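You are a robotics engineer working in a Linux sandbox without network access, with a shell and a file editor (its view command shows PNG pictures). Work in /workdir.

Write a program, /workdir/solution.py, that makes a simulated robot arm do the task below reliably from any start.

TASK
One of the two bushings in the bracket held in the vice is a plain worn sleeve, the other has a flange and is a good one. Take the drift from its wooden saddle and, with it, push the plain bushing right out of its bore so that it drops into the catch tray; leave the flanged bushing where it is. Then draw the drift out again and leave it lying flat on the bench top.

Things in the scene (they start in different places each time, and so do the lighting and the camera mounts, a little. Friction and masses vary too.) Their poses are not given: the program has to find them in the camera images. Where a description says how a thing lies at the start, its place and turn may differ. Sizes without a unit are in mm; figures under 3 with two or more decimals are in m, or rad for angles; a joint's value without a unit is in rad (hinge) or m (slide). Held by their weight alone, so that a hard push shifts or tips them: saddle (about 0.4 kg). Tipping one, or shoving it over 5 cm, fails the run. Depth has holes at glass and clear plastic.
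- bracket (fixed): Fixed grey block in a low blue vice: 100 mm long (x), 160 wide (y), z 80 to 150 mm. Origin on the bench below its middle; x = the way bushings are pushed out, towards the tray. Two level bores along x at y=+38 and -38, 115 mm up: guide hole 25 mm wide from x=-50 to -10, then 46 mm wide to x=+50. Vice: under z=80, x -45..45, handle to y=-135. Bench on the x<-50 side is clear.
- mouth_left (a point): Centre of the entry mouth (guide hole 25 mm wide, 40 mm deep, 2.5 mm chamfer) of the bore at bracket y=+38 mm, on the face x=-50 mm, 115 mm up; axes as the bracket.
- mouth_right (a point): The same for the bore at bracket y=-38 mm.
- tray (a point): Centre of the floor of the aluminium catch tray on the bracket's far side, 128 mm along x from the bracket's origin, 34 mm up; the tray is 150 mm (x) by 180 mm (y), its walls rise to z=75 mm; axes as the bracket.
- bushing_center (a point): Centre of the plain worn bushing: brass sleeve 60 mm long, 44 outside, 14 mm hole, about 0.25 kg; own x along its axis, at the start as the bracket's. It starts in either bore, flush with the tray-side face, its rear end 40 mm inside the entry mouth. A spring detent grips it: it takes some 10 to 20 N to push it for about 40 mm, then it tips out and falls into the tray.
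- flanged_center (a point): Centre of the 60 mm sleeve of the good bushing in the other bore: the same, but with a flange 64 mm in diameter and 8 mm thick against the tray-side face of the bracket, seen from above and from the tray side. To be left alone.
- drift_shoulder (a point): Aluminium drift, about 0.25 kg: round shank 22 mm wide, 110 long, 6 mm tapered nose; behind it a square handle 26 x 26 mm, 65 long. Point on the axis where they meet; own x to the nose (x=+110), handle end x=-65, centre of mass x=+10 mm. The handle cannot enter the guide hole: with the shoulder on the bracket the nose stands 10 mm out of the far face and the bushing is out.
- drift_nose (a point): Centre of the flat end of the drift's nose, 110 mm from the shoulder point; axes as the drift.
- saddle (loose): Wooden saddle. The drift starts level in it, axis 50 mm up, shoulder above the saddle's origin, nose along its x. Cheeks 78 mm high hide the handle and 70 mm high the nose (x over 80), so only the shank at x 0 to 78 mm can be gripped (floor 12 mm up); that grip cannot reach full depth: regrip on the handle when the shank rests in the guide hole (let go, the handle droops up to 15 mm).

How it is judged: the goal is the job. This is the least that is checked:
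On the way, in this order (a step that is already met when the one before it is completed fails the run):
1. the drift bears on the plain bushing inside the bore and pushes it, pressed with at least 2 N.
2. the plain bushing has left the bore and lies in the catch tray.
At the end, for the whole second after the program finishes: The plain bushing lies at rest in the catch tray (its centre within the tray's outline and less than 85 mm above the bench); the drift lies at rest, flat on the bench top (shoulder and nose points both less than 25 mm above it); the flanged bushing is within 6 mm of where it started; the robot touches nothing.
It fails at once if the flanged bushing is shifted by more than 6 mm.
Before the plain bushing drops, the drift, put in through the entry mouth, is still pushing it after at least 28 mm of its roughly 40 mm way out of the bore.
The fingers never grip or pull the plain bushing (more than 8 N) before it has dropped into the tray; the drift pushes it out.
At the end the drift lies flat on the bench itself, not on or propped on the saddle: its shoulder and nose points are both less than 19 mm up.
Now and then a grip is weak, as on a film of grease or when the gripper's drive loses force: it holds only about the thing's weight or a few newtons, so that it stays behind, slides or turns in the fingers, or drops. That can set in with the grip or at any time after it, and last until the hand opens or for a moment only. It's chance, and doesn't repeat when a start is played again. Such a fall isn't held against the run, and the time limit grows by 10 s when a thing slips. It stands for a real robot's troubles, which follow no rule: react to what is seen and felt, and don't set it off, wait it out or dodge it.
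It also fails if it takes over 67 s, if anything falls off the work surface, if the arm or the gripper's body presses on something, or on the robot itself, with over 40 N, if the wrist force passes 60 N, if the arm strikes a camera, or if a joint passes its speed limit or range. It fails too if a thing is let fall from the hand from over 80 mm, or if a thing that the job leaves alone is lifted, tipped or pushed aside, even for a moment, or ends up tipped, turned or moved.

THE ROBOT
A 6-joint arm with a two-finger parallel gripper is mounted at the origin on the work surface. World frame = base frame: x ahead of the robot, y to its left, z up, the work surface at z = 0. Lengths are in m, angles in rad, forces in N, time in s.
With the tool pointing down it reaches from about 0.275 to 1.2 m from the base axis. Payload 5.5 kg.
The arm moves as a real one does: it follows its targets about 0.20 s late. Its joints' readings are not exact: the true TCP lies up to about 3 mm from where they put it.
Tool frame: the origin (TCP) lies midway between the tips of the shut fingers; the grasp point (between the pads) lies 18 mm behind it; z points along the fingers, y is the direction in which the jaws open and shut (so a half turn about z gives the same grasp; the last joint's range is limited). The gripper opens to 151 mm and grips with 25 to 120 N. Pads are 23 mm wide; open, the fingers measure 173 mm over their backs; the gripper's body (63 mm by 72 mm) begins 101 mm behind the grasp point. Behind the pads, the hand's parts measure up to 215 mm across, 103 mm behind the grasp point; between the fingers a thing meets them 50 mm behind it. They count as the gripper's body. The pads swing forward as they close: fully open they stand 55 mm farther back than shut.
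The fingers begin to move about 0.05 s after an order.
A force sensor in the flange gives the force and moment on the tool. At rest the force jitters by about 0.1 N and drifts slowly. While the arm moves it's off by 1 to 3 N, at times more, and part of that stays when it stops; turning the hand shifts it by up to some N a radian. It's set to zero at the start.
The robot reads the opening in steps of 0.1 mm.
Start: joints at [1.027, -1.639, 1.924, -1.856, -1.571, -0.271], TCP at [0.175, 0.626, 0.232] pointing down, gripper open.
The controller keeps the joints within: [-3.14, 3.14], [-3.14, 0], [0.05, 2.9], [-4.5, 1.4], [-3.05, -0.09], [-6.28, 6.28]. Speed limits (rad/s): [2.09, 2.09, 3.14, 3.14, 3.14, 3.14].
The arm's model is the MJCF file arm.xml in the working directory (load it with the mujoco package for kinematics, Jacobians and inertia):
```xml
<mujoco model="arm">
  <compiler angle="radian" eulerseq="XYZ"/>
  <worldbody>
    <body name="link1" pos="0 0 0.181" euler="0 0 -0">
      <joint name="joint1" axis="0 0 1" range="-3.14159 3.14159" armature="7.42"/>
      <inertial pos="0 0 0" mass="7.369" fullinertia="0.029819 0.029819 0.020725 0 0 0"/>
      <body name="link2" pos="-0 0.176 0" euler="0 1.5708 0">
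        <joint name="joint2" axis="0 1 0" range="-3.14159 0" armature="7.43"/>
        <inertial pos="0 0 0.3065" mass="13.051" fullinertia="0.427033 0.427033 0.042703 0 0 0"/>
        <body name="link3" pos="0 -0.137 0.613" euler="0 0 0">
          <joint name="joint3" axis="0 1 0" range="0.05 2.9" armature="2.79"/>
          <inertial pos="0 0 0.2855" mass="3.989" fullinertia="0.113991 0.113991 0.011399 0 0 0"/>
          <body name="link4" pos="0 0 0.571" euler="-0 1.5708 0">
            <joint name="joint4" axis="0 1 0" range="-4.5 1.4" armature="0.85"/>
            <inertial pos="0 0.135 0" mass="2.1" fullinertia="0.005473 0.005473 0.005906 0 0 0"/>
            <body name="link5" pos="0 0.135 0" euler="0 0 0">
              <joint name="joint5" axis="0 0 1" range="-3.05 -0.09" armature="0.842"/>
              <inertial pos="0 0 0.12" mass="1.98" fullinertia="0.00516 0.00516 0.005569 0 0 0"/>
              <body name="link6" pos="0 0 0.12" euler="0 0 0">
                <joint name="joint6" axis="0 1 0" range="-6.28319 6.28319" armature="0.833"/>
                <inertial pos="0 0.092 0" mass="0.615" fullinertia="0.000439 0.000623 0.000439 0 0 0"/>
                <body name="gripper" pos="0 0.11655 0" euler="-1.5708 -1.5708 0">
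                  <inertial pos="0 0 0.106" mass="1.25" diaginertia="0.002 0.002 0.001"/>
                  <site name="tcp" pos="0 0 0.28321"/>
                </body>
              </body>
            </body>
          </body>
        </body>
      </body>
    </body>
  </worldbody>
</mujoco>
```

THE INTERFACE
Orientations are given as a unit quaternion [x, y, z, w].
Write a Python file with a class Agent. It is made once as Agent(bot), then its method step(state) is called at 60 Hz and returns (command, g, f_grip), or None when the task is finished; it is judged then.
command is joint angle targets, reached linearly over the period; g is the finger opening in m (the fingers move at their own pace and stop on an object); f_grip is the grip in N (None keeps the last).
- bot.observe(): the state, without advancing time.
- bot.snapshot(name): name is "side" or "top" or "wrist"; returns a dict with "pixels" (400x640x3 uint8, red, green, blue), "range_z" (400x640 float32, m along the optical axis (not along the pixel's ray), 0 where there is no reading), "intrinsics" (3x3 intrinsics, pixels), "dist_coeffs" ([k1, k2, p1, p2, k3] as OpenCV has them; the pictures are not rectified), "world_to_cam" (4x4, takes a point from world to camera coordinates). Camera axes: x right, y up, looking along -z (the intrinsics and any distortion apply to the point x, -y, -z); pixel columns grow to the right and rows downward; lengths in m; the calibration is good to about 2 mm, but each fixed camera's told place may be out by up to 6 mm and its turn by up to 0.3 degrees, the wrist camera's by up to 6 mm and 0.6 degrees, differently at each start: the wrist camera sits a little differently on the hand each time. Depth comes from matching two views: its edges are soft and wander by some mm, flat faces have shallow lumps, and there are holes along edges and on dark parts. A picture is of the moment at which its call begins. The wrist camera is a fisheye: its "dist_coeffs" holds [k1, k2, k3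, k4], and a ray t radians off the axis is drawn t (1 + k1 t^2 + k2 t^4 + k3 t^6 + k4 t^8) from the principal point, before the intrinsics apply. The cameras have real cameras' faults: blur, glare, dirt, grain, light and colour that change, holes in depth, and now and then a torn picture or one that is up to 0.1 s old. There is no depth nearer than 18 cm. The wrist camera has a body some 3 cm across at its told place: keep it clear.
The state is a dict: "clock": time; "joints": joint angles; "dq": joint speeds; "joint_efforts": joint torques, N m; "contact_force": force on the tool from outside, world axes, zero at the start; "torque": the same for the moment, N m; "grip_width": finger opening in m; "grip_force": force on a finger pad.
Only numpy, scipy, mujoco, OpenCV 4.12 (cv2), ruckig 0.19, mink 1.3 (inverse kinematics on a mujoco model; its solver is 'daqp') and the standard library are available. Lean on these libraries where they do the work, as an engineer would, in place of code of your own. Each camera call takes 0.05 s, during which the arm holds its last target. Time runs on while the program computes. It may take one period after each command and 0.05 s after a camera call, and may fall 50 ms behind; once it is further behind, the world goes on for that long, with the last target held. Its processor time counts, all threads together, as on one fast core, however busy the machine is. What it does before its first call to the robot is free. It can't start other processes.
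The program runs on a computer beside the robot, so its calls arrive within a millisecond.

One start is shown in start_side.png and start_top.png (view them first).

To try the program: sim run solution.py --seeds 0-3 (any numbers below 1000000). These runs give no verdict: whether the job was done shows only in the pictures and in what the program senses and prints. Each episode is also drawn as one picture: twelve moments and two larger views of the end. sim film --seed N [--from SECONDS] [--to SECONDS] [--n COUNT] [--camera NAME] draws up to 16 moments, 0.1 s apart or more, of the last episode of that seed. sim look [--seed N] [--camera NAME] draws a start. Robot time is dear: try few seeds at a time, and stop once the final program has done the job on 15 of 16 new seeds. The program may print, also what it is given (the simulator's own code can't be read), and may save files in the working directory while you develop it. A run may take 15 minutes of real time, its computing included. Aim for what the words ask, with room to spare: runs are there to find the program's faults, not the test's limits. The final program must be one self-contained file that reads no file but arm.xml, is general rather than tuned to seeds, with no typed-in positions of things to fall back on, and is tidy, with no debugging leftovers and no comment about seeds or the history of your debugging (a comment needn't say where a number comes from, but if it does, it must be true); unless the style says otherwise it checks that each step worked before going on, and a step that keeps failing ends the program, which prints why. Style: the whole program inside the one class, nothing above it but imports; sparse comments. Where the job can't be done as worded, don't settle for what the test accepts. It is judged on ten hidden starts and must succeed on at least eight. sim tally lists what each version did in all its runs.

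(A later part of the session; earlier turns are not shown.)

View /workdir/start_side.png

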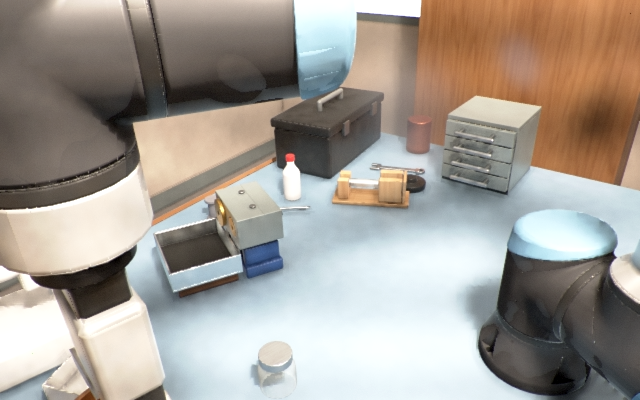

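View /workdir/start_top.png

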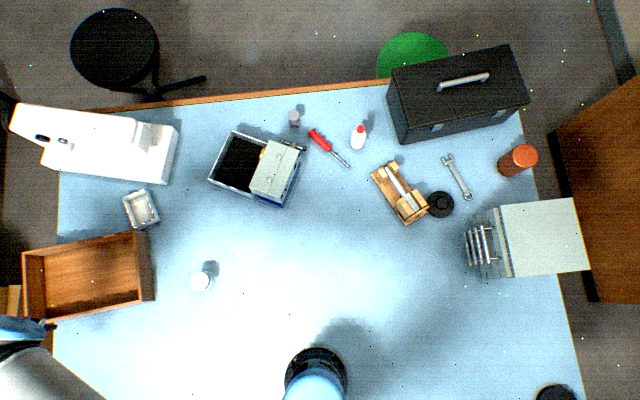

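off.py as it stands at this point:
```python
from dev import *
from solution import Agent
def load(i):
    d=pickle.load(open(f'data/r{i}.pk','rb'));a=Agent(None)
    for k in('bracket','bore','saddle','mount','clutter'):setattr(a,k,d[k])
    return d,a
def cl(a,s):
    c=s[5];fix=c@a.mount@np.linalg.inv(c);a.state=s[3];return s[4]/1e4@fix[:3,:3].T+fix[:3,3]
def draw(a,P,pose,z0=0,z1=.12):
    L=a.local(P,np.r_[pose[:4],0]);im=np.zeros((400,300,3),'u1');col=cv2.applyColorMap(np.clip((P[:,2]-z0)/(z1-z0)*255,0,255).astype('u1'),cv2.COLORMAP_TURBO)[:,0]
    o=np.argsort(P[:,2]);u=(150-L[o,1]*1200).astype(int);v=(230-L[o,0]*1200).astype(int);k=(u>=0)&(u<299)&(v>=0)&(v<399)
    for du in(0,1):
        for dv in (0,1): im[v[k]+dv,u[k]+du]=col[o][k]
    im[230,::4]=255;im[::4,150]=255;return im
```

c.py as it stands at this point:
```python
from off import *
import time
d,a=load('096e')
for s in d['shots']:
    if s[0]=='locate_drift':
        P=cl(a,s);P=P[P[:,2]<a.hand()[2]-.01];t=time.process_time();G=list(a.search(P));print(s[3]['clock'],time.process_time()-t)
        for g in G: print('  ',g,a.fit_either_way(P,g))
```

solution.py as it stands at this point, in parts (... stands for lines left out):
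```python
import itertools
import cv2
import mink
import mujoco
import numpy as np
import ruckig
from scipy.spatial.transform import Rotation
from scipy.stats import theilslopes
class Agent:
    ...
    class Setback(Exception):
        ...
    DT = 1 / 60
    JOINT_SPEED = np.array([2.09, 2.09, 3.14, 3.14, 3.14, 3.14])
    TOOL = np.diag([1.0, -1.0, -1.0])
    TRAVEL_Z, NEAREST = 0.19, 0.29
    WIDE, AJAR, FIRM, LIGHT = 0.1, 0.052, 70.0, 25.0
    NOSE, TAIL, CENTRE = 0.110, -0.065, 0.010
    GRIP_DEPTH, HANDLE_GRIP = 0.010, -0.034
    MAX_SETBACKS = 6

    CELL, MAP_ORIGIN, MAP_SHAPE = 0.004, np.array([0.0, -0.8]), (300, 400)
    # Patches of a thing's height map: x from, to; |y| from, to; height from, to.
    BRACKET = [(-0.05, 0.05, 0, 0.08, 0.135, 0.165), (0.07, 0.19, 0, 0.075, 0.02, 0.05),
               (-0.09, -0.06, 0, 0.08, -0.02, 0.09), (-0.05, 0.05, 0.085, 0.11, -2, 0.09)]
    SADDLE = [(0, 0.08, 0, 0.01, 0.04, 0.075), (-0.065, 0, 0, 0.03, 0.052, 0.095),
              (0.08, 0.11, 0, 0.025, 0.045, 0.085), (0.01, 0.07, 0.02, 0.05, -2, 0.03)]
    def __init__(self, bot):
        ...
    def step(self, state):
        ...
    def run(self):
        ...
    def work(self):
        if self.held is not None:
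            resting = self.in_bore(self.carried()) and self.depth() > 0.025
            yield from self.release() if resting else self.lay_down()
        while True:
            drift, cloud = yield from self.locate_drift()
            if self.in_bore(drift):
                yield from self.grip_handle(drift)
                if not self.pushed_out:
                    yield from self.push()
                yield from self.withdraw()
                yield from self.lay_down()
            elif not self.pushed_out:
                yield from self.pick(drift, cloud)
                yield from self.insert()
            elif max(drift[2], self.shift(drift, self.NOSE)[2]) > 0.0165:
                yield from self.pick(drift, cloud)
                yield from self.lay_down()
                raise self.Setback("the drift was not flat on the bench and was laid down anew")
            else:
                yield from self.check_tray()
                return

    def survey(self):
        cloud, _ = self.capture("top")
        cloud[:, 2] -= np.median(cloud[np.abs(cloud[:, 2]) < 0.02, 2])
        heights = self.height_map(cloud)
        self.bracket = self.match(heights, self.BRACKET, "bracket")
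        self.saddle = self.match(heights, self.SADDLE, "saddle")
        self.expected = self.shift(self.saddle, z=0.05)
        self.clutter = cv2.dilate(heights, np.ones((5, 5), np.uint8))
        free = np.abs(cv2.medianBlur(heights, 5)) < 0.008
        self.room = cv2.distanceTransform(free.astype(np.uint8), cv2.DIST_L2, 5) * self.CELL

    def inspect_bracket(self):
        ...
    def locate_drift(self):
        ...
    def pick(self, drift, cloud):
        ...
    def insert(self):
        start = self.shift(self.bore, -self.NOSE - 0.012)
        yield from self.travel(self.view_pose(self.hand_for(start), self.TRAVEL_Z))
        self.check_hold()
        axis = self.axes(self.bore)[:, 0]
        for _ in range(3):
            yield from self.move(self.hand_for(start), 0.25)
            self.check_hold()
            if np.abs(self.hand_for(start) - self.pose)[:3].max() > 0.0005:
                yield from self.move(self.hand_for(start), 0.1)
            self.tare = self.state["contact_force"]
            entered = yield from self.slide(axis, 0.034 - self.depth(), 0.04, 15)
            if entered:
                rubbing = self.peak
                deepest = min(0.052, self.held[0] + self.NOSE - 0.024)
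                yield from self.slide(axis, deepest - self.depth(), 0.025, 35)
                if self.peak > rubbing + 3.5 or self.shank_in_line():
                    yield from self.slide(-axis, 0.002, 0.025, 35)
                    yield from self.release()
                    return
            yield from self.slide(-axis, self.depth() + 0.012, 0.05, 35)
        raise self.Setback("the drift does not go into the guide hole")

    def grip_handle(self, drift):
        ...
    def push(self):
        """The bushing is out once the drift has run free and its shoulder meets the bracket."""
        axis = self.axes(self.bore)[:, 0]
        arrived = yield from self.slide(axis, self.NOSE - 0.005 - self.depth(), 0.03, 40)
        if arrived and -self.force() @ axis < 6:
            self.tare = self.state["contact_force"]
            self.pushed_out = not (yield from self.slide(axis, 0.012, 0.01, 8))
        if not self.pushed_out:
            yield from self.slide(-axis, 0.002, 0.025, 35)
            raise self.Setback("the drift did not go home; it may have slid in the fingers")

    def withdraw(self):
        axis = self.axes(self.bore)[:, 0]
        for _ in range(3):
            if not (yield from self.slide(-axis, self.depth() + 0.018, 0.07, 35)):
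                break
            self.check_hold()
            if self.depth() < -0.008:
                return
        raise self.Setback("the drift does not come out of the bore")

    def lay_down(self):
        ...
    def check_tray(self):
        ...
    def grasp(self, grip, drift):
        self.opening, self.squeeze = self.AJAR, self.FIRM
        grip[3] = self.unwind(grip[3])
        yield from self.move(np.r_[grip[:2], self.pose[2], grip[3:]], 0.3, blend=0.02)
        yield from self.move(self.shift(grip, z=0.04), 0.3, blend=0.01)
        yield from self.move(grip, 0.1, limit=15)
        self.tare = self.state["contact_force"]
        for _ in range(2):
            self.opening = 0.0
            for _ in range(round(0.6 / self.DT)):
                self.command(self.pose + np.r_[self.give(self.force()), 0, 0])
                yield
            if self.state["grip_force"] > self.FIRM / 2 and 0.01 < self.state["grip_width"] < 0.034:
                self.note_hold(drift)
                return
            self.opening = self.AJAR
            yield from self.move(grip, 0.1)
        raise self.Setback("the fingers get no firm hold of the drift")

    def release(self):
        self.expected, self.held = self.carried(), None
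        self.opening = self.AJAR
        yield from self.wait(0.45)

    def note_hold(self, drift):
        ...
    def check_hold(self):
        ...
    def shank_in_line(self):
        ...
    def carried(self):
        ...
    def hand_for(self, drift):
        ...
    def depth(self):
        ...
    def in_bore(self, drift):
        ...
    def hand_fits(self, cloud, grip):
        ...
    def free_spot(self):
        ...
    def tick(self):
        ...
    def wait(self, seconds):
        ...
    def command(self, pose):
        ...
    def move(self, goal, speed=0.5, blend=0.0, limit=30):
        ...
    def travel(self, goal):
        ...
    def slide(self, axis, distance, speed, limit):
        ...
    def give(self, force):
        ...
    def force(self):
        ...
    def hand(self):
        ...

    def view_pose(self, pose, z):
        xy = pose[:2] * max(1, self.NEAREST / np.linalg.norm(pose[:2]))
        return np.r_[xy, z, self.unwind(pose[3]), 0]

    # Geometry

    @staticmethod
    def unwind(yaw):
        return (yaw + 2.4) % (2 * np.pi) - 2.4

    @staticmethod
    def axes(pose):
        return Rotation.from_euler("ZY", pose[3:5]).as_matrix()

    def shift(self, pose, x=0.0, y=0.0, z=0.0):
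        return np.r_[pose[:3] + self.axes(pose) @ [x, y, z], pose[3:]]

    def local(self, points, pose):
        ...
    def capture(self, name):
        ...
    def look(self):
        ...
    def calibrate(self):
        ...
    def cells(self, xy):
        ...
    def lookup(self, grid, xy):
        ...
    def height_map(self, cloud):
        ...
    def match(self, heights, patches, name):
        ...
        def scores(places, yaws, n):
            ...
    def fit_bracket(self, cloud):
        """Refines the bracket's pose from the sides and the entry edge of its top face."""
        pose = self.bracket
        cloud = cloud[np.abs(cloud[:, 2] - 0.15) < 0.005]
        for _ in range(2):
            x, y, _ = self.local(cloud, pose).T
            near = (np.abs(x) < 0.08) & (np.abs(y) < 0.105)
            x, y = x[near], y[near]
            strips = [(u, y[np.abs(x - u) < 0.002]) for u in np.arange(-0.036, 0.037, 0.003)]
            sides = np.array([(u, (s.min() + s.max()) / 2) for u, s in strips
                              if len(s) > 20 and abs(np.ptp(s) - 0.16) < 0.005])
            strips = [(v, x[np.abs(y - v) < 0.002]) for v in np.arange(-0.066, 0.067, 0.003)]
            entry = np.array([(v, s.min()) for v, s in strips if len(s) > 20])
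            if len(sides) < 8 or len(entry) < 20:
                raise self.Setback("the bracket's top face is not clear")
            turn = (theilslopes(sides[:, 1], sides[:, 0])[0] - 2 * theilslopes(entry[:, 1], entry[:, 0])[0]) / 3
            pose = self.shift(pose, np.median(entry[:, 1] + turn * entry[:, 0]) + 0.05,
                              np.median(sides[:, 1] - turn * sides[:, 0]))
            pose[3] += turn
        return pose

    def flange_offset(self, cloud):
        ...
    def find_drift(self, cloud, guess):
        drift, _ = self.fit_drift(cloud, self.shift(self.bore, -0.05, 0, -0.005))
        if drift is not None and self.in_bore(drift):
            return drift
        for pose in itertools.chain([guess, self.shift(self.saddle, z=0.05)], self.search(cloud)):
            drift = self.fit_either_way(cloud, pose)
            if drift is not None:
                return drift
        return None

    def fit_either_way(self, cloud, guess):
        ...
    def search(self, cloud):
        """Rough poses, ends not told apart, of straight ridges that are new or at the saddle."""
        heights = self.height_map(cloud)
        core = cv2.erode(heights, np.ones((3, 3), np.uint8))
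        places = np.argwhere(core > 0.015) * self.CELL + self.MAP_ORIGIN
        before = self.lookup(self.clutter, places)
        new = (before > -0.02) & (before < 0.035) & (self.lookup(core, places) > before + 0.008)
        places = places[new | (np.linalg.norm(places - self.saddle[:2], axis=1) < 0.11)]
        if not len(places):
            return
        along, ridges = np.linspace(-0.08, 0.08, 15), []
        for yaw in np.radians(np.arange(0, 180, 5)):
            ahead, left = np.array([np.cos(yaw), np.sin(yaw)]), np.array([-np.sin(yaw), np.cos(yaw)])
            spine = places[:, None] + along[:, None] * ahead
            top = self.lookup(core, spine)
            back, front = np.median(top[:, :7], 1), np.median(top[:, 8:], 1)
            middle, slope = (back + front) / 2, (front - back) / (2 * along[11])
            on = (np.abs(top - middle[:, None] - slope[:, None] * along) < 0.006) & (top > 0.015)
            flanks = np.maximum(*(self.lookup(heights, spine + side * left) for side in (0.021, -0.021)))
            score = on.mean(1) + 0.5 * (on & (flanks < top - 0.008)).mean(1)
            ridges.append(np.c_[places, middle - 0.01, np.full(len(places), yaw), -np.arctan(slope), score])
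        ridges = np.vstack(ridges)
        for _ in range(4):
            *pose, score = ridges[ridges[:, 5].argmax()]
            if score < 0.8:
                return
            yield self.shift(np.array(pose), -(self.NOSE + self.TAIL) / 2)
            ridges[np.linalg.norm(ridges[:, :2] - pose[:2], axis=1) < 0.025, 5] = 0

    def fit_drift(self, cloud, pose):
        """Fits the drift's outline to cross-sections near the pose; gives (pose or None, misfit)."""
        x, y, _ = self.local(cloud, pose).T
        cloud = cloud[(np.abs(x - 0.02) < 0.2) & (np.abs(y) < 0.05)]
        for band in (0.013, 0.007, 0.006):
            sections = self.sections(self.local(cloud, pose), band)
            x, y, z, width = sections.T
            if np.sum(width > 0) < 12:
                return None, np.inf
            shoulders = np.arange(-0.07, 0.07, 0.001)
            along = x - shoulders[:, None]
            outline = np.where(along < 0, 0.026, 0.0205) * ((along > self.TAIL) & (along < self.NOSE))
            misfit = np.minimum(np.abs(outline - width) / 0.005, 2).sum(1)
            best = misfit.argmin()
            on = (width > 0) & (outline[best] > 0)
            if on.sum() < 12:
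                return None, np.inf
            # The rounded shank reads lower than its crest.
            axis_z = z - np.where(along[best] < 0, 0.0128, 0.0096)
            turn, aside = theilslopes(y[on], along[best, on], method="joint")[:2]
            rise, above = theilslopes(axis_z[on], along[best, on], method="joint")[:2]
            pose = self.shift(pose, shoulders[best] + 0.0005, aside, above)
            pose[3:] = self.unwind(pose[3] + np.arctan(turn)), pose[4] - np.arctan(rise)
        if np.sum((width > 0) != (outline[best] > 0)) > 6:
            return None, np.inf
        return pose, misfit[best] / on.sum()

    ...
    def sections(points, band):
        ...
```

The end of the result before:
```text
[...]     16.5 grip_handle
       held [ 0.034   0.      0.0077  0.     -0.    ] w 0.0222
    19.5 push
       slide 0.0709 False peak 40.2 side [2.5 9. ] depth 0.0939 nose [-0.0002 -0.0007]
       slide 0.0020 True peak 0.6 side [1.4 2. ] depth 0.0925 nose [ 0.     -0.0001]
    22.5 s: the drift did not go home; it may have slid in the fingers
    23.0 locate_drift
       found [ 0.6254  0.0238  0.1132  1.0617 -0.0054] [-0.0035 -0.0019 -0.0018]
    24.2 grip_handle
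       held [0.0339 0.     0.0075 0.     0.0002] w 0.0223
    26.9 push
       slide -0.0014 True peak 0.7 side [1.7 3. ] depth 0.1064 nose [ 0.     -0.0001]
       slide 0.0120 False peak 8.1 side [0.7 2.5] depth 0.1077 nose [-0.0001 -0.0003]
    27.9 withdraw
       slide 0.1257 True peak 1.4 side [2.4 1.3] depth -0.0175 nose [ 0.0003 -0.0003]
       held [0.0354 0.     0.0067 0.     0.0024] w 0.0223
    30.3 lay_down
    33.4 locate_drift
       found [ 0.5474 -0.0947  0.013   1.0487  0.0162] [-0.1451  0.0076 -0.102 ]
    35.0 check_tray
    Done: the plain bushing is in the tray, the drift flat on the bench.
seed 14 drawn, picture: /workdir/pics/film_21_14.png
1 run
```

```bash
cd /workdir; cat > c.py <<'E'
from off import *
o=[];J=[]
for i,ts in(('bffc',(16.5,24.2)),('63db',(25.7,32.6))):
  d,a=load(i)
  for s in d['shots']:
    if s[0]=='locate_drift' and min(abs(s[3]['clock']-t) for t in ts)<.2:
        P=cl(a,s);P=P[P[:,2]<a.hand()[2]-.01];o.append(draw(a,P,a.bore,.09,.16));J.append(cv2.resize(cv2.imdecode(s[2],1)[80:280,245:395],None,fx=2,fy=2))
        f,_=a.fit_drift(P,a.shift(a.bore,-.05,0,-.005));S=a.sections(a.local(P,f),.006);print(a.local(f[:3],a.bore),[(round(r[0]*1e3),round(r[3]*1e3),round(r[2]*1e3)) for r in S if -.09<r[0]<.12])
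cv2.imwrite('m.png',np.vstack([np.hstack(o),np.hstack(J)]))
for i,t0,t1 in(('63db',27,36.2),('9831',14.5,17)):
  d,a=load(i)
  for st,p,h,t,held in [l for l in d['log'] if t0<l[0]['clock']<t1][::7]:
    a.state=st;print(f"{st['clock']:.2f} {h}",a.local(a.hand()[:3],a.bore),((st['contact_force'])@a.axes(a.bore)).round(1),round(st['grip_force'],1),st['grip_width'])
E
python c.py
```

View /workdir/m.png

```text
[-0.0755 -0.0027 -0.0088] [(-48, 16, 11), (-45, 25, 12), (-42, 23, 13), (-39, 24, 13), (-36, 25, 13), (-33, 24, 13), (-30, 24, 13), (-27, 25, 13), (-24, 24, 13), (-21, 25, 13), (-18, 25, 13), (-15, 23, 13), (-12, 23, 13), (-9, 23, 13), (-6, 26, 13), (-3, 24, 13), (0, 24, 13), (3, 22, 13), (6, 23, 13), (9, 23, 13), (12, 23, 13), (15, 23, 12), (18, 18, 10), (21, 18, 10), (24, 18, 9), (27, 18, 10), (30, 18, 10), (33, 19, 10), (36, 19, 10), (39, 19, 10), (42, 20, 10), (45, 19, 9), (48, 19, 10), (51, 19, 10), (54, 20, 10), (57, 19, 9), (60, 19, 9), (63, 18, 9), (66, 18, 10), (69, 19, 10), (72, 19, 9)]
[-0.0035 -0.0018 -0.0018] [(-60, 25, 13), (-57, 25, 13), (-54, 25, 13), (-51, 25, 13), (-48, 25, 12), (-45, 25, 13), (-42, 25, 13), (-39, 25, 13), (-36, 24, 13), (-33, 25, 13), (-30, 24, 13), (-27, 22, 13), (-24, 22, 13), (-21, 23, 13), (-18, 24, 13), (-15, 25, 13), (-12, 25, 12), (-9, 24, 13), (-6, 25, 13), (-3, 25, 13), (0, 26, 14)]
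[-0.0065  0.0009 -0.0021] [(-60, 25, 13), (-57, 26, 13), (-54, 25, 13), (-51, 24, 13), (-48, 24, 13), (-45, 24, 13), (-42, 26, 13), (-39, 26, 13), (-36, 26, 13), (-33, 26, 13), (-30, 26, 13), (-27, 26, 13), (-24, 26, 13), (-21, 26, 13), (-18, 26, 13), (-15, 25, 13), (-12, 26, 13), (-9, 25, 13), (-6, 25, 13), (-3, 25, 13), (0, 25, 14)]
[-0.0065 -0.0012 -0.002 ] [(-60, 24, 13), (-57, 26, 13), (-54, 24, 13), (-51, 24, 13), (-48, 23, 13), (-45, 24, 13), (-42, 24, 13), (-39, 25, 13), (-36, 25, 13), (-33, 24, 13), (-30, 24, 13), (-27, 24, 13), (-24, 24, 13), (-21, 23, 13), (-18, 25, 13), (-15, 24, 13), (-12, 24, 13), (-9, 23, 13), (-6, 23, 13), (-3, 24, 13), (0, 25, 14)]
27.02 grip_handle [-0.0405  0.0012 -0.0094] [1.2 0.  0.2] 0.0 0.051948
27.13 grip_handle [-0.0405  0.0011 -0.01  ] [1.1 0.1 0.8] 0.0 0.051948
27.25 grip_handle [-0.0405  0.0011 -0.0102] [ 1.3 -0.4  0.3] 0.0 0.043068
27.37 grip_handle [-0.0404  0.0011 -0.0102] [1.  0.4 1.5] 29.0 0.024864
27.48 grip_handle [-0.0403  0.0008 -0.0098] [0.5 1.4 5.7] 72.4 0.0222
27.60 grip_handle [-0.0403  0.0008 -0.0098] [0.6 1.  5.2] 72.3 0.0222
27.72 grip_handle [-0.0403  0.0009 -0.0098] [0.7 0.4 4.8] 72.2 0.0222
27.83 grip_handle [-0.0403  0.0009 -0.0097] [1.2 0.3 4.2] 72.2 0.0222
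27.95 grip_handle [-0.0404  0.0007 -0.0092] [ 1.1 -0.3 -0.6] 71.5 0.0222
28.07 grip_handle [-0.0405  0.0005 -0.0084] [ 1.5  0.1 -2.1] 71.3 0.0222
28.18 grip_handle [-0.0404  0.0002 -0.0079] [ 0.4  0.5 -1.8] 71.3 0.0222
28.30 push [-0.0404  0.0002 -0.0078] [ 0.7 -0.  -1.7] 71.3 0.0222
28.42 push [-0.0402  0.0002 -0.0077] [ 0.7 -0.1 -1.9] 71.3 0.0222
28.53 push [-0.0394  0.0002 -0.0077] [ 0.7  0.5 -1.6] 71.3 0.0222
28.65 push [-0.0391  0.0001 -0.0077] [-1.  -0.1 -0.6] 26.3 0.024642
28.77 push [-0.039   0.0001 -0.0077] [-1.4  0.4 -0.6] 22.7 0.024864
28.88 push [-0.0389  0.0001 -0.0076] [-1.3  0.5 -0.4] 22.5 0.024864
29.00 push [-0.0384  0.0001 -0.0077] [-1.4  0.  -0.2] 22.3 0.024864
29.12 push [-0.0374  0.0001 -0.0076] [-1.9  0.3 -0. ] 22.3 0.024864
29.23 push [-0.0363  0.0001 -0.0076] [-1.3  0.6  0.3] 22.3 0.024864
29.35 push [-0.0352  0.0001 -0.0076] [-1.7  0.4 -0.1] 22.3 0.024864
29.47 push [-0.034   0.0001 -0.0076] [-1.2  1.   0.3] 22.3 0.024864
29.58 push [-0.0328  0.0001 -0.0076] [-1.8  0.7  0.5] 22.3 0.024864
29.70 push [-0.0317  0.0001 -0.0076] [-1.8  0.6  0.5] 22.3 0.024864
29.82 push [-0.0305  0.0001 -0.0076] [-1.7  1.1  0.4] 22.3 0.024864
29.93 push [-0.0294  0.0001 -0.0076] [-1.7  0.9  0.7] 22.3 0.024864
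30.05 push [-0.0282  0.0001 -0.0076] [-1.8  0.8  0.6] 22.3 0.024864
30.17 push [-0.0274  0.0001 -0.0076] [-1.7  1.   0.1] 22.3 0.024864
30.28 push [-0.0271  0.0001 -0.0076] [-1.6  0.7  0.4] 22.3 0.024864
30.40 push [-0.027   0.0001 -0.0076] [-1.5  0.8  0.5] 22.3 0.024864
30.52 push [-0.0272  0.0001 -0.0076] [ 1.1  0.2 -0.9] 22.2 0.024864
30.63 push [-0.028   0.0001 -0.0076] [ 0.9 -0.2 -0.9] 22.2 0.024864
30.75 push [-0.0285  0.0001 -0.0076] [ 0.6  0.1 -0.6] 22.2 0.024864
30.87 push [-0.0287  0.0001 -0.0076] [ 1.3 -0.1 -0.9] 22.2 0.024864
30.98 push [-0.0287  0.0001 -0.0076] [0.8 0.1 0.4] 0.0 0.028638
31.10 push [-0.0288  0.     -0.0075] [ 0.9 -0.1  0.4] 0.0 0.047175
31.22 push [-0.0288  0.     -0.0075] [ 0.7 -0.1  0.3] 0.0 0.051948
31.33 push [-0.0288 -0.     -0.0075] [ 0.9 -0.1 -0.2] 0.0 0.051948
31.45 locate_drift [-0.0288 -0.     -0.0075] [ 0.6 -0.1 -0. ] 0.0 0.051948
31.57 locate_drift [-0.0288  0.0002 -0.0062] [ 0.7 -0.1 -1.5] 0.0 0.051948
31.68 locate_drift [-0.0289  0.0004  0.0028] [ 0.5  0.1 -1.8] 0.0 0.051948
31.80 locate_drift [-0.0288  0.      0.0231] [ 1.6 -0.1 -1.9] 0.0 0.051948
31.92 locate_drift [-0.0297 -0.0004  0.0474] [1.3 1.4 0.3] 0.0 0.051948
32.03 locate_drift [-0.0348 -0.0007  0.0645] [ 1.7 -0.2  0.8] 0.0 0.051948
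32.15 locate_drift [-0.0407 -0.0005  0.0717] [ 1.  -0.2  0.1] 0.0 0.051948
32.27 locate_drift [-0.0435 -0.0001  0.074 ] [ 1.1 -0.3  0.5] 0.0 0.051948
32.38 locate_drift [-0.0444 -0.      0.0747] [ 1.2 -0.1  0.2] 0.0 0.051948
32.65 grip_handle [-0.0449  0.      0.075 ] [ 1.2  0.1 -0.2] 0.0 0.051948
32.77 grip_handle [-0.0446 -0.      0.0747] [ 0.9 -0.2  0.5] 0.0 0.051948
32.88 grip_handle [-0.0438 -0.0005  0.0702] [ 1.2 -0.4  2.3] 0.0 0.051948
33.00 grip_handle [-0.043  -0.0007  0.0575] [ 0.5 -0.4  0.5] 0.0 0.051948
33.12 grip_handle [-0.0423 -0.0007  0.0427] [ 0.8  0.4 -1.2] 0.0 0.051948
33.23 grip_handle [-0.0418 -0.0006  0.033 ] [ 0.5  0.2 -0.1] 0.0 0.051948
33.35 grip_handle [-0.0414 -0.0009  0.0256] [ 0.7 -0.4  0.1] 0.0 0.051948
33.47 grip_handle [-0.0411 -0.001   0.0159] [0.8 0.5 0.5] 0.0 0.051948
33.58 grip_handle [-0.0409 -0.001   0.005 ] [ 0.8 -0.1 -0.1] 0.0 0.051948
33.70 grip_handle [-0.0407 -0.0008 -0.0041] [ 1.4  0.4 -1.6] 0.0 0.051948
33.82 grip_handle [-0.0406 -0.0008 -0.0083] [0.9 0.2 0.5] 0.0 0.051948
33.93 grip_handle [-0.0405 -0.0009 -0.0096] [1.  0.2 0.5] 0.0 0.051948
34.05 grip_handle [-0.0405 -0.001  -0.0101] [ 0.9 -0.2  0.2] 0.0 0.051948
34.17 grip_handle [-0.0404 -0.001  -0.0102] [ 1.  -0.2  0.4] 0.0 0.03774
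34.28 grip_handle [-0.0404 -0.001  -0.0101] [-1.1  5.2 10.8] 72.6 0.022311
34.40 grip_handle [-0.0404 -0.001  -0.0099] [-0.6  3.9  7.3] 72.3 0.022311
34.52 grip_handle [-0.0405 -0.0008 -0.0102] [ 1.1  1.1 -0.4] 27.7 0.024642
34.63 grip_handle [-0.0405 -0.0007 -0.0101] [1.1 1.1 0. ] 23.8 0.024864
34.75 grip_handle [-0.0405 -0.0009 -0.0101] [0.8 0.4 0.2] 0.0 0.036519
34.87 grip_handle [-0.0405 -0.0009 -0.0102] [0.5 0.2 0. ] 0.0 0.051837
34.98 grip_handle [-0.0404 -0.001  -0.0102] [0.9 0.1 0.1] 0.0 0.051948
35.10 grip_handle [-0.0405 -0.001  -0.0102] [ 0.6  0.1 -0. ] 0.0 0.051948
35.22 grip_handle [-0.0404 -0.001  -0.0103] [ 0.7  0.1 -0.1] 0.0 0.03774
35.33 grip_handle [-0.0404 -0.0009 -0.0102] [-0.7  5.3 10.4] 72.3 0.0222
35.45 grip_handle [-0.0403 -0.0009 -0.01  ] [-0.5  4.3  7.2] 72.0 0.0222
35.57 grip_handle [-0.0405 -0.0008 -0.0102] [1.5 1.  0.3] 11.2 0.02553
35.68 grip_handle [-0.0405 -0.0007 -0.0101] [ 1.2  1.2 -0.2] 9.1 0.02553
35.80 grip_handle [-0.0405 -0.0008 -0.0101] [0.7 0.3 0.2] 0.0 0.037185
35.92 grip_handle [-0.0405 -0.0009 -0.0102] [ 0.7 -0.1  0.5] 0.0 0.051837
36.03 grip_handle [-0.0404 -0.001  -0.0102] [1.  0.  0.2] 0.0 0.051948
36.15 locate_drift [-0.0404 -0.001  -0.0102] [ 0.6 -0.   0.2] 0.0 0.051948
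14.52 pick [-0.1799 -0.144  -0.1082] [-0.4  0.5 -0.5] 0.0 0.051948
14.63 pick [-0.1799 -0.144  -0.1107] [-0.1  0.7  0.4] 0.0 0.051948
14.75 pick [-0.1799 -0.1441 -0.1115] [0.2 0.9 0.5] 0.0 0.051948
14.87 pick [-0.1799 -0.1442 -0.1117] [0.1 0.8 0.3] 0.0 0.045621
14.98 pick [-0.1799 -0.1442 -0.1118] [0.1 1.  0.8] 0.0 0.027084
15.10 pick [-0.1797 -0.1452 -0.1111] [-0.1  1.4 11. ] 71.6 0.016317
15.22 pick [-0.1797 -0.1451 -0.111 ] [-0.2 -0.3  7.3] 71.5 0.016317
15.33 pick [-0.1798 -0.1445 -0.1112] [ 0.1 -0.3  3.9] 35.1 0.019203
15.45 pick [-0.1798 -0.1443 -0.1113] [-0.8  1.  -0.1] 0.0 0.022977
15.57 pick [-0.1799 -0.1442 -0.1116] [-0.1  0.6  0.4] 0.0 0.041514
15.68 pick [-0.1799 -0.1442 -0.1118] [0.3 0.5 0.3] 0.0 0.051948
15.80 pick [-0.1799 -0.1442 -0.1118] [0.1 0.8 0.5] 0.0 0.051948
15.92 pick [-0.1799 -0.1442 -0.1118] [-0.3  0.6  0.2] 0.0 0.050505
16.03 pick [-0.1799 -0.1442 -0.1119] [-0.3  0.7  0.1] 0.0 0.032412
16.15 pick [-0.1797 -0.145  -0.1112] [-0.2  0.4 13.7] 71.4 0.016428
16.27 pick [-0.1797 -0.1451 -0.111 ] [-0.  -1.1  7. ] 71.4 0.016317
16.38 pick [-0.1798 -0.1446 -0.1112] [-0.1  0.2  2.1] 22.0 0.020202
16.50 pick [-0.1798 -0.1444 -0.1112] [-0.2 -0.2  1.2] 20.3 0.020313
16.62 pick [-0.1799 -0.1442 -0.1115] [-0.2  1.1  0.1] 0.0 0.037296
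16.73 pick [-0.1799 -0.1442 -0.1117] [-0.2  0.7  0.2] 0.0 0.051837
16.85 pick [-0.1799 -0.1441 -0.1118] [-0.3  0.7  0.3] 0.0 0.051948
16.97 locate_drift [-0.1799 -0.1442 -0.1119] [-0.2  0.5  0.5] 0.0 0.051948
```

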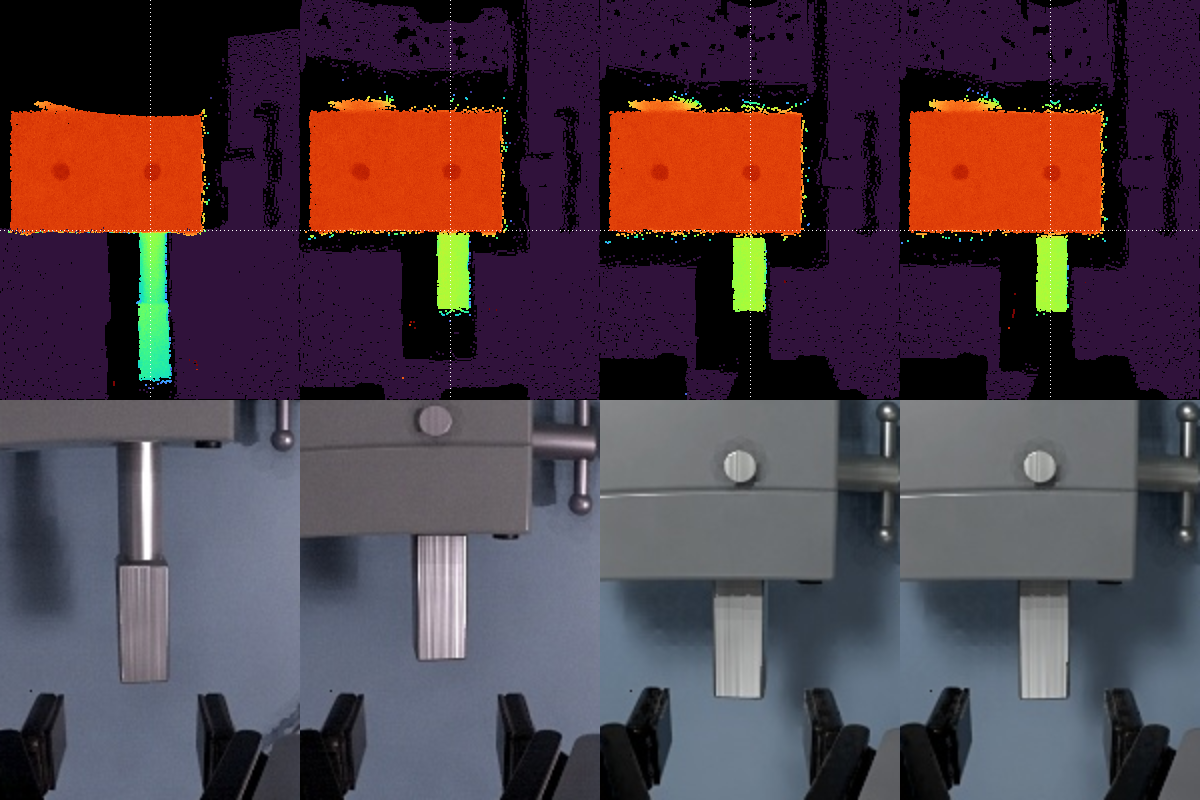

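```bash
cd /workdir; python - <<'E'
s=open('solution.py').read()
def rep(a,b):
    global s
    assert s.count(a)==1,a
    s=s.replace(a,b)
a=s.index("    def fit_drift(");b=s.index("    @staticmethod\n    def sections")
s=s[:a]+'''    def fit_drift(self, cloud, pose, nose_hidden=False):
        """Fits the drift's outline to cross-sections near the pose; gives (pose or None, misfit)."""
        x, y, _ = self.local(cloud, pose).T
        cloud = cloud[(np.abs(x - 0.02) < 0.2) & (np.abs(y) < 0.05)]
        shoulders = np.arange(-0.07, 0.07, 0.001)
        for band in (0.013, 0.007, 0.006):
            x, y, z, width = self.sections(self.local(cloud, pose), band).T
            ridge = width > 0
            if ridge.sum() < 12:
                return None, np.inf
            # Depth's soft edges make handle and shank read narrower and lower than they are.
            along = x - shoulders[:, None]
            outline = np.where(along < 0, 0.025, 0.0195) * ((along > self.TAIL) & (along < self.NOSE))
            axis_z = z - np.where(along < 0, 0.0128, 0.0096)
            slope, level = np.polyfit(x[ridge], axis_z[:, ridge].T, 1)
            kink = (axis_z - np.outer(slope, x) - level[:, None]) * ridge
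            misfit = (np.minimum(np.abs(outline - width) / 0.005, 2) + np.minimum(np.abs(kink) / 0.002, 1)).sum(1)
            # Among equal fits, take the one that ends where the visible end does.
            best = np.argmin(misfit + shoulders * (-5 if nose_hidden else 5))
            on = ridge & (outline[best] > 0)
            if on.sum() < 12:
                return None, np.inf
            turn, aside = theilslopes(y[on], along[best, on], method="joint")[:2]
            rise, above = theilslopes(axis_z[best, on], along[best, on], method="joint")[:2]
            pose = self.shift(pose, shoulders[best], aside, above)
            pose[3:] = self.unwind(pose[3] + np.arctan(turn)), pose[4] - np.arctan(rise)
        if np.sum(ridge != (outline[best] > 0)) > 6:
            return None, np.inf
        return pose, misfit[best] / on.sum()

'''+s[b:]
rep("self.shift(self.bore, -0.05, 0, -0.005))","self.shift(self.bore, -0.05, 0, -0.005), nose_hidden=True)")
rep("""        places = places[new | (np.linalg.norm(places - self.saddle[:2], axis=1) < 0.11)]
""","""        new &= np.linalg.norm(places, axis=1) > 0.22
        places = places[new | (np.linalg.norm(places - self.saddle[:2], axis=1) < 0.11)]
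""")
rep("heights = self.height_map(cloud)\n        core","heights = self.height_map(cloud[cloud[:, 2] < 0.18])\n        core")
rep("""        for _ in range(2):
            self.opening = 0.0""","""        for _ in range(4):
            self.opening = 0.0""")
rep("""            if self.state["grip_force"] > self.FIRM / 2 and 0.01""","""            if self.firm() and 0.01""")
rep("""    def release(self):""","""    def firm(self):
        return self.state["grip_force"] > self.FIRM / 2

    def release(self):""")
rep("MAX_SETBACKS = 6","MAX_SETBACKS = 8")
rep("""                yield from self.grip_handle(drift)
                if not self.pushed_out:
""","""                yield from self.grip_handle(drift)
                self.pushed_out |= self.depth() > 0.1
                if not self.pushed_out:
""")
rep("self.depth(), 0.03, 40)","self.depth(), 0.03, 30)")
rep("self.depth(), 0.025, 35)","self.depth(), 0.025, 30)")
rep("""        for _ in range(3):
            if not (yield from self.slide(-axis, self.depth() + 0.018, 0.07, 35)):
                break
""","""        yield from self.slide(-axis, self.depth() - 0.05, 0.08, 30)
        if not self.firm():
            raise self.Setback("the grip has gone weak, so the drift is left resting in the bore")
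        for _ in range(3):
            if not (yield from self.slide(-axis, self.depth() + 0.018, 0.08, 30)):
                break
""")
open('solution.py','w').write(s)
E
cat > c.py <<'E'
from off import *
for f in sorted(glob.glob('data/r*')):
  d,a=load(f[6:10]);print(f)
  for s in d['shots']:
    if s[1]!='wrist':continue
    P=cl(a,s);t=s[3]['clock'];held=[l[4] for l in d['log'] if l[0]['clock']<t-.2][-1]
    if s[0]=='locate_drift':
        P=P[P[:,2]<a.hand()[2]-.01];g=a.find_drift(P,a.shift(a.saddle,z=.05));print(f'  {t:.1f}',None if g is None else (a.local(g[:3],a.bore)*1e3).round(1) if a.in_bore(g) else g, None if g is None or a.in_bore(g) else [round(a.fit_drift(P,p)[1],2) for p in (g,a.shift(g,.045)*[1,1,1,1,-1]+[0,0,0,np.pi,0])])
    elif held is not None:
        a.held=held;g,m=a.fit_drift(P[a.local(P,a.hand())[:,0]>.016],a.carried());print(f'  {t:.1f} hand',None if g is None else (a.local(g[:3],a.hand())*1e3).round(1),round(m,2))
E
python c.py
```

```text
data/r096e.pk
  4.3 [ 0.5462 -0.2851  0.05    0.15    0.    ] [np.float64(0.54), np.float64(1.37)]
  8.5 [ 0.5462 -0.2851  0.05    0.1343  0.0003] [np.float64(0.59), np.float64(1.54)]
  9.8 [ 0.5453 -0.2862  0.0501  0.1408  0.0002] [np.float64(0.68), np.float64(1.4)]
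  11.5 [ 0.5398 -0.2902  0.0507  0.1724  0.004 ] [np.float64(0.92), np.float64(1.85)]
  13.3 [ 0.5482 -0.2851  0.05    0.1292  0.0003] [np.float64(0.59), np.float64(1.49)]
  18.2 hand [-21.4   0.    9.1] 0.19
  19.4 hand [-19.9   0.2   9. ] 0.22
  22.8 hand None inf
  25.2 [-59.   -1.2  -6.6] None
  33.6 hand [34.1  0.1  6.7] 0.21
  38.7 [ 0.4283 -0.0165  0.0135  1.0411  0.0182] [np.float64(0.59), np.float64(1.36)]
data/r3cf8.pk
  4.5 [ 0.5175 -0.3901  0.0498  0.3461  0.001 ] [np.float64(0.47), np.float64(1.27)]
  9.7 hand [-19.1   0.4   9.4] 0.28
  10.8 hand [-20.6   0.4   9.3] 0.32
  16.5 [-60.   -2.5  -6.8] None
  25.0 hand [34.1  0.4  6.8] 0.21
  29.5 [ 0.3992 -0.024   0.0133  0.9236  0.0194] [np.float64(0.64), np.float64(1.3)]
data/r63db.pk
  4.2 [ 0.5218 -0.2438  0.0497  0.7489 -0.0011] [np.float64(0.59), np.float64(1.39)]
  9.0 hand [-20.1  -0.2   8.4] 0.28
  10.2 hand [-21.6  -0.    8.6] 0.22
  15.8 [-58.    0.1  -7.2] None
  25.7 [-2.   0.9 -2. ] None
  32.6 [-2.  -1.2 -2. ] None
  37.4 [-2.   0.8 -2. ] None
  42.6 [-2.   0.8 -2. ] None
  48.5 hand [36.9 -0.2  6.6] 0.21
  53.4 [ 0.5544 -0.0468  0.0131  1.0446  0.0169] [np.float64(0.55), np.float64(1.33)]
data/r9831.pk
  4.3 [ 0.5734 -0.3051  0.0503  0.5773 -0.0001] [np.float64(0.56), np.float64(1.3)]
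  11.3 [ 0.5093 -0.0758  0.0136  0.7967  0.0195] [np.float64(0.55), np.float64(1.23)]
  12.6 [ 0.5099 -0.0753  0.0134  0.785   0.018 ] [np.float64(0.51), np.float64(1.21)]
  18.7 [ 0.5112 -0.0765  0.0135  0.7839  0.0175] [np.float64(0.44), np.float64(1.25)]
  23.5 hand [-18.2  -0.2   9.8] 0.23
  24.7 hand [-19.7   0.    9.6] 0.33
  30.4 [-59.   -1.4  -6.2] None
  38.6 hand [36.   0.2  7.3] 0.22
  43.3 [0.4181 0.0395 0.0138 0.9016 0.0182] [np.float64(0.44), np.float64(1.33)]
data/rb8a2.pk
  4.5 [ 0.4782 -0.3015  0.0504 -0.023  -0.0006] [np.float64(0.47), np.float64(1.26)]
  9.4 hand [-22.3   0.4   8.8] 0.27
  10.6 hand [-20.8   0.9   8.9] 0.32
  14.0 hand None inf
  16.4 [-56.   -2.5  -6.6] None
  24.9 hand [34.   0.5  6.5] 0.19
  29.7 [ 0.5813 -0.1397  0.0132  1.2066  0.0189] [np.float64(0.54), np.float64(1.37)]
data/rbffc.pk
  4.5 [ 0.4615 -0.4165  0.0498  0.3336  0.0001] [np.float64(0.48), np.float64(1.19)]
  9.7 hand [-20.1   0.8   9.5] 0.2
  10.9 hand [-18.6   0.3   9.7] 0.26
  16.5 [-60.   -2.4  -7.3] None
  24.2 [ 1.  -1.9 -1.9] None
  30.3 hand [33.9  1.1  6.6] 0.19
  35.0 [ 0.5469 -0.0957  0.013   1.0462  0.0159] [np.float64(0.45), np.float64(1.29)]
data/rd3e5.pk
  4.4 [ 0.5301 -0.3122  0.0494  0.661  -0.0011] [np.float64(0.58), np.float64(1.37)]
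  9.3 hand [-22.    0.8   8.4] 0.22
  10.4 hand [-20.5   0.7   8.8] 0.4
  16.1 [-58.   -3.   -7.3] None
  24.6 hand None inf
  29.4 [ 0.4401 -0.082   0.013   0.9762  0.0178] [np.float64(0.48), np.float64(1.33)]
data/rdc42.pk
  4.2 [ 0.6396 -0.1953  0.05    0.8709 -0.0015] [np.float64(0.52), np.float64(1.56)]
  8.6 hand [-22.1  -0.    9.2] 0.23
  9.7 hand [-20.6   0.6   9.3] 0.36
  13.1 hand None inf
  15.6 [-57.   -2.2  -6.5] None
  24.0 hand [34.   1.1  6.7] 0.23
  29.0 [ 0.5268 -0.0877  0.0133  0.9285  0.0165] [np.float64(0.59), np.float64(1.38)]
```

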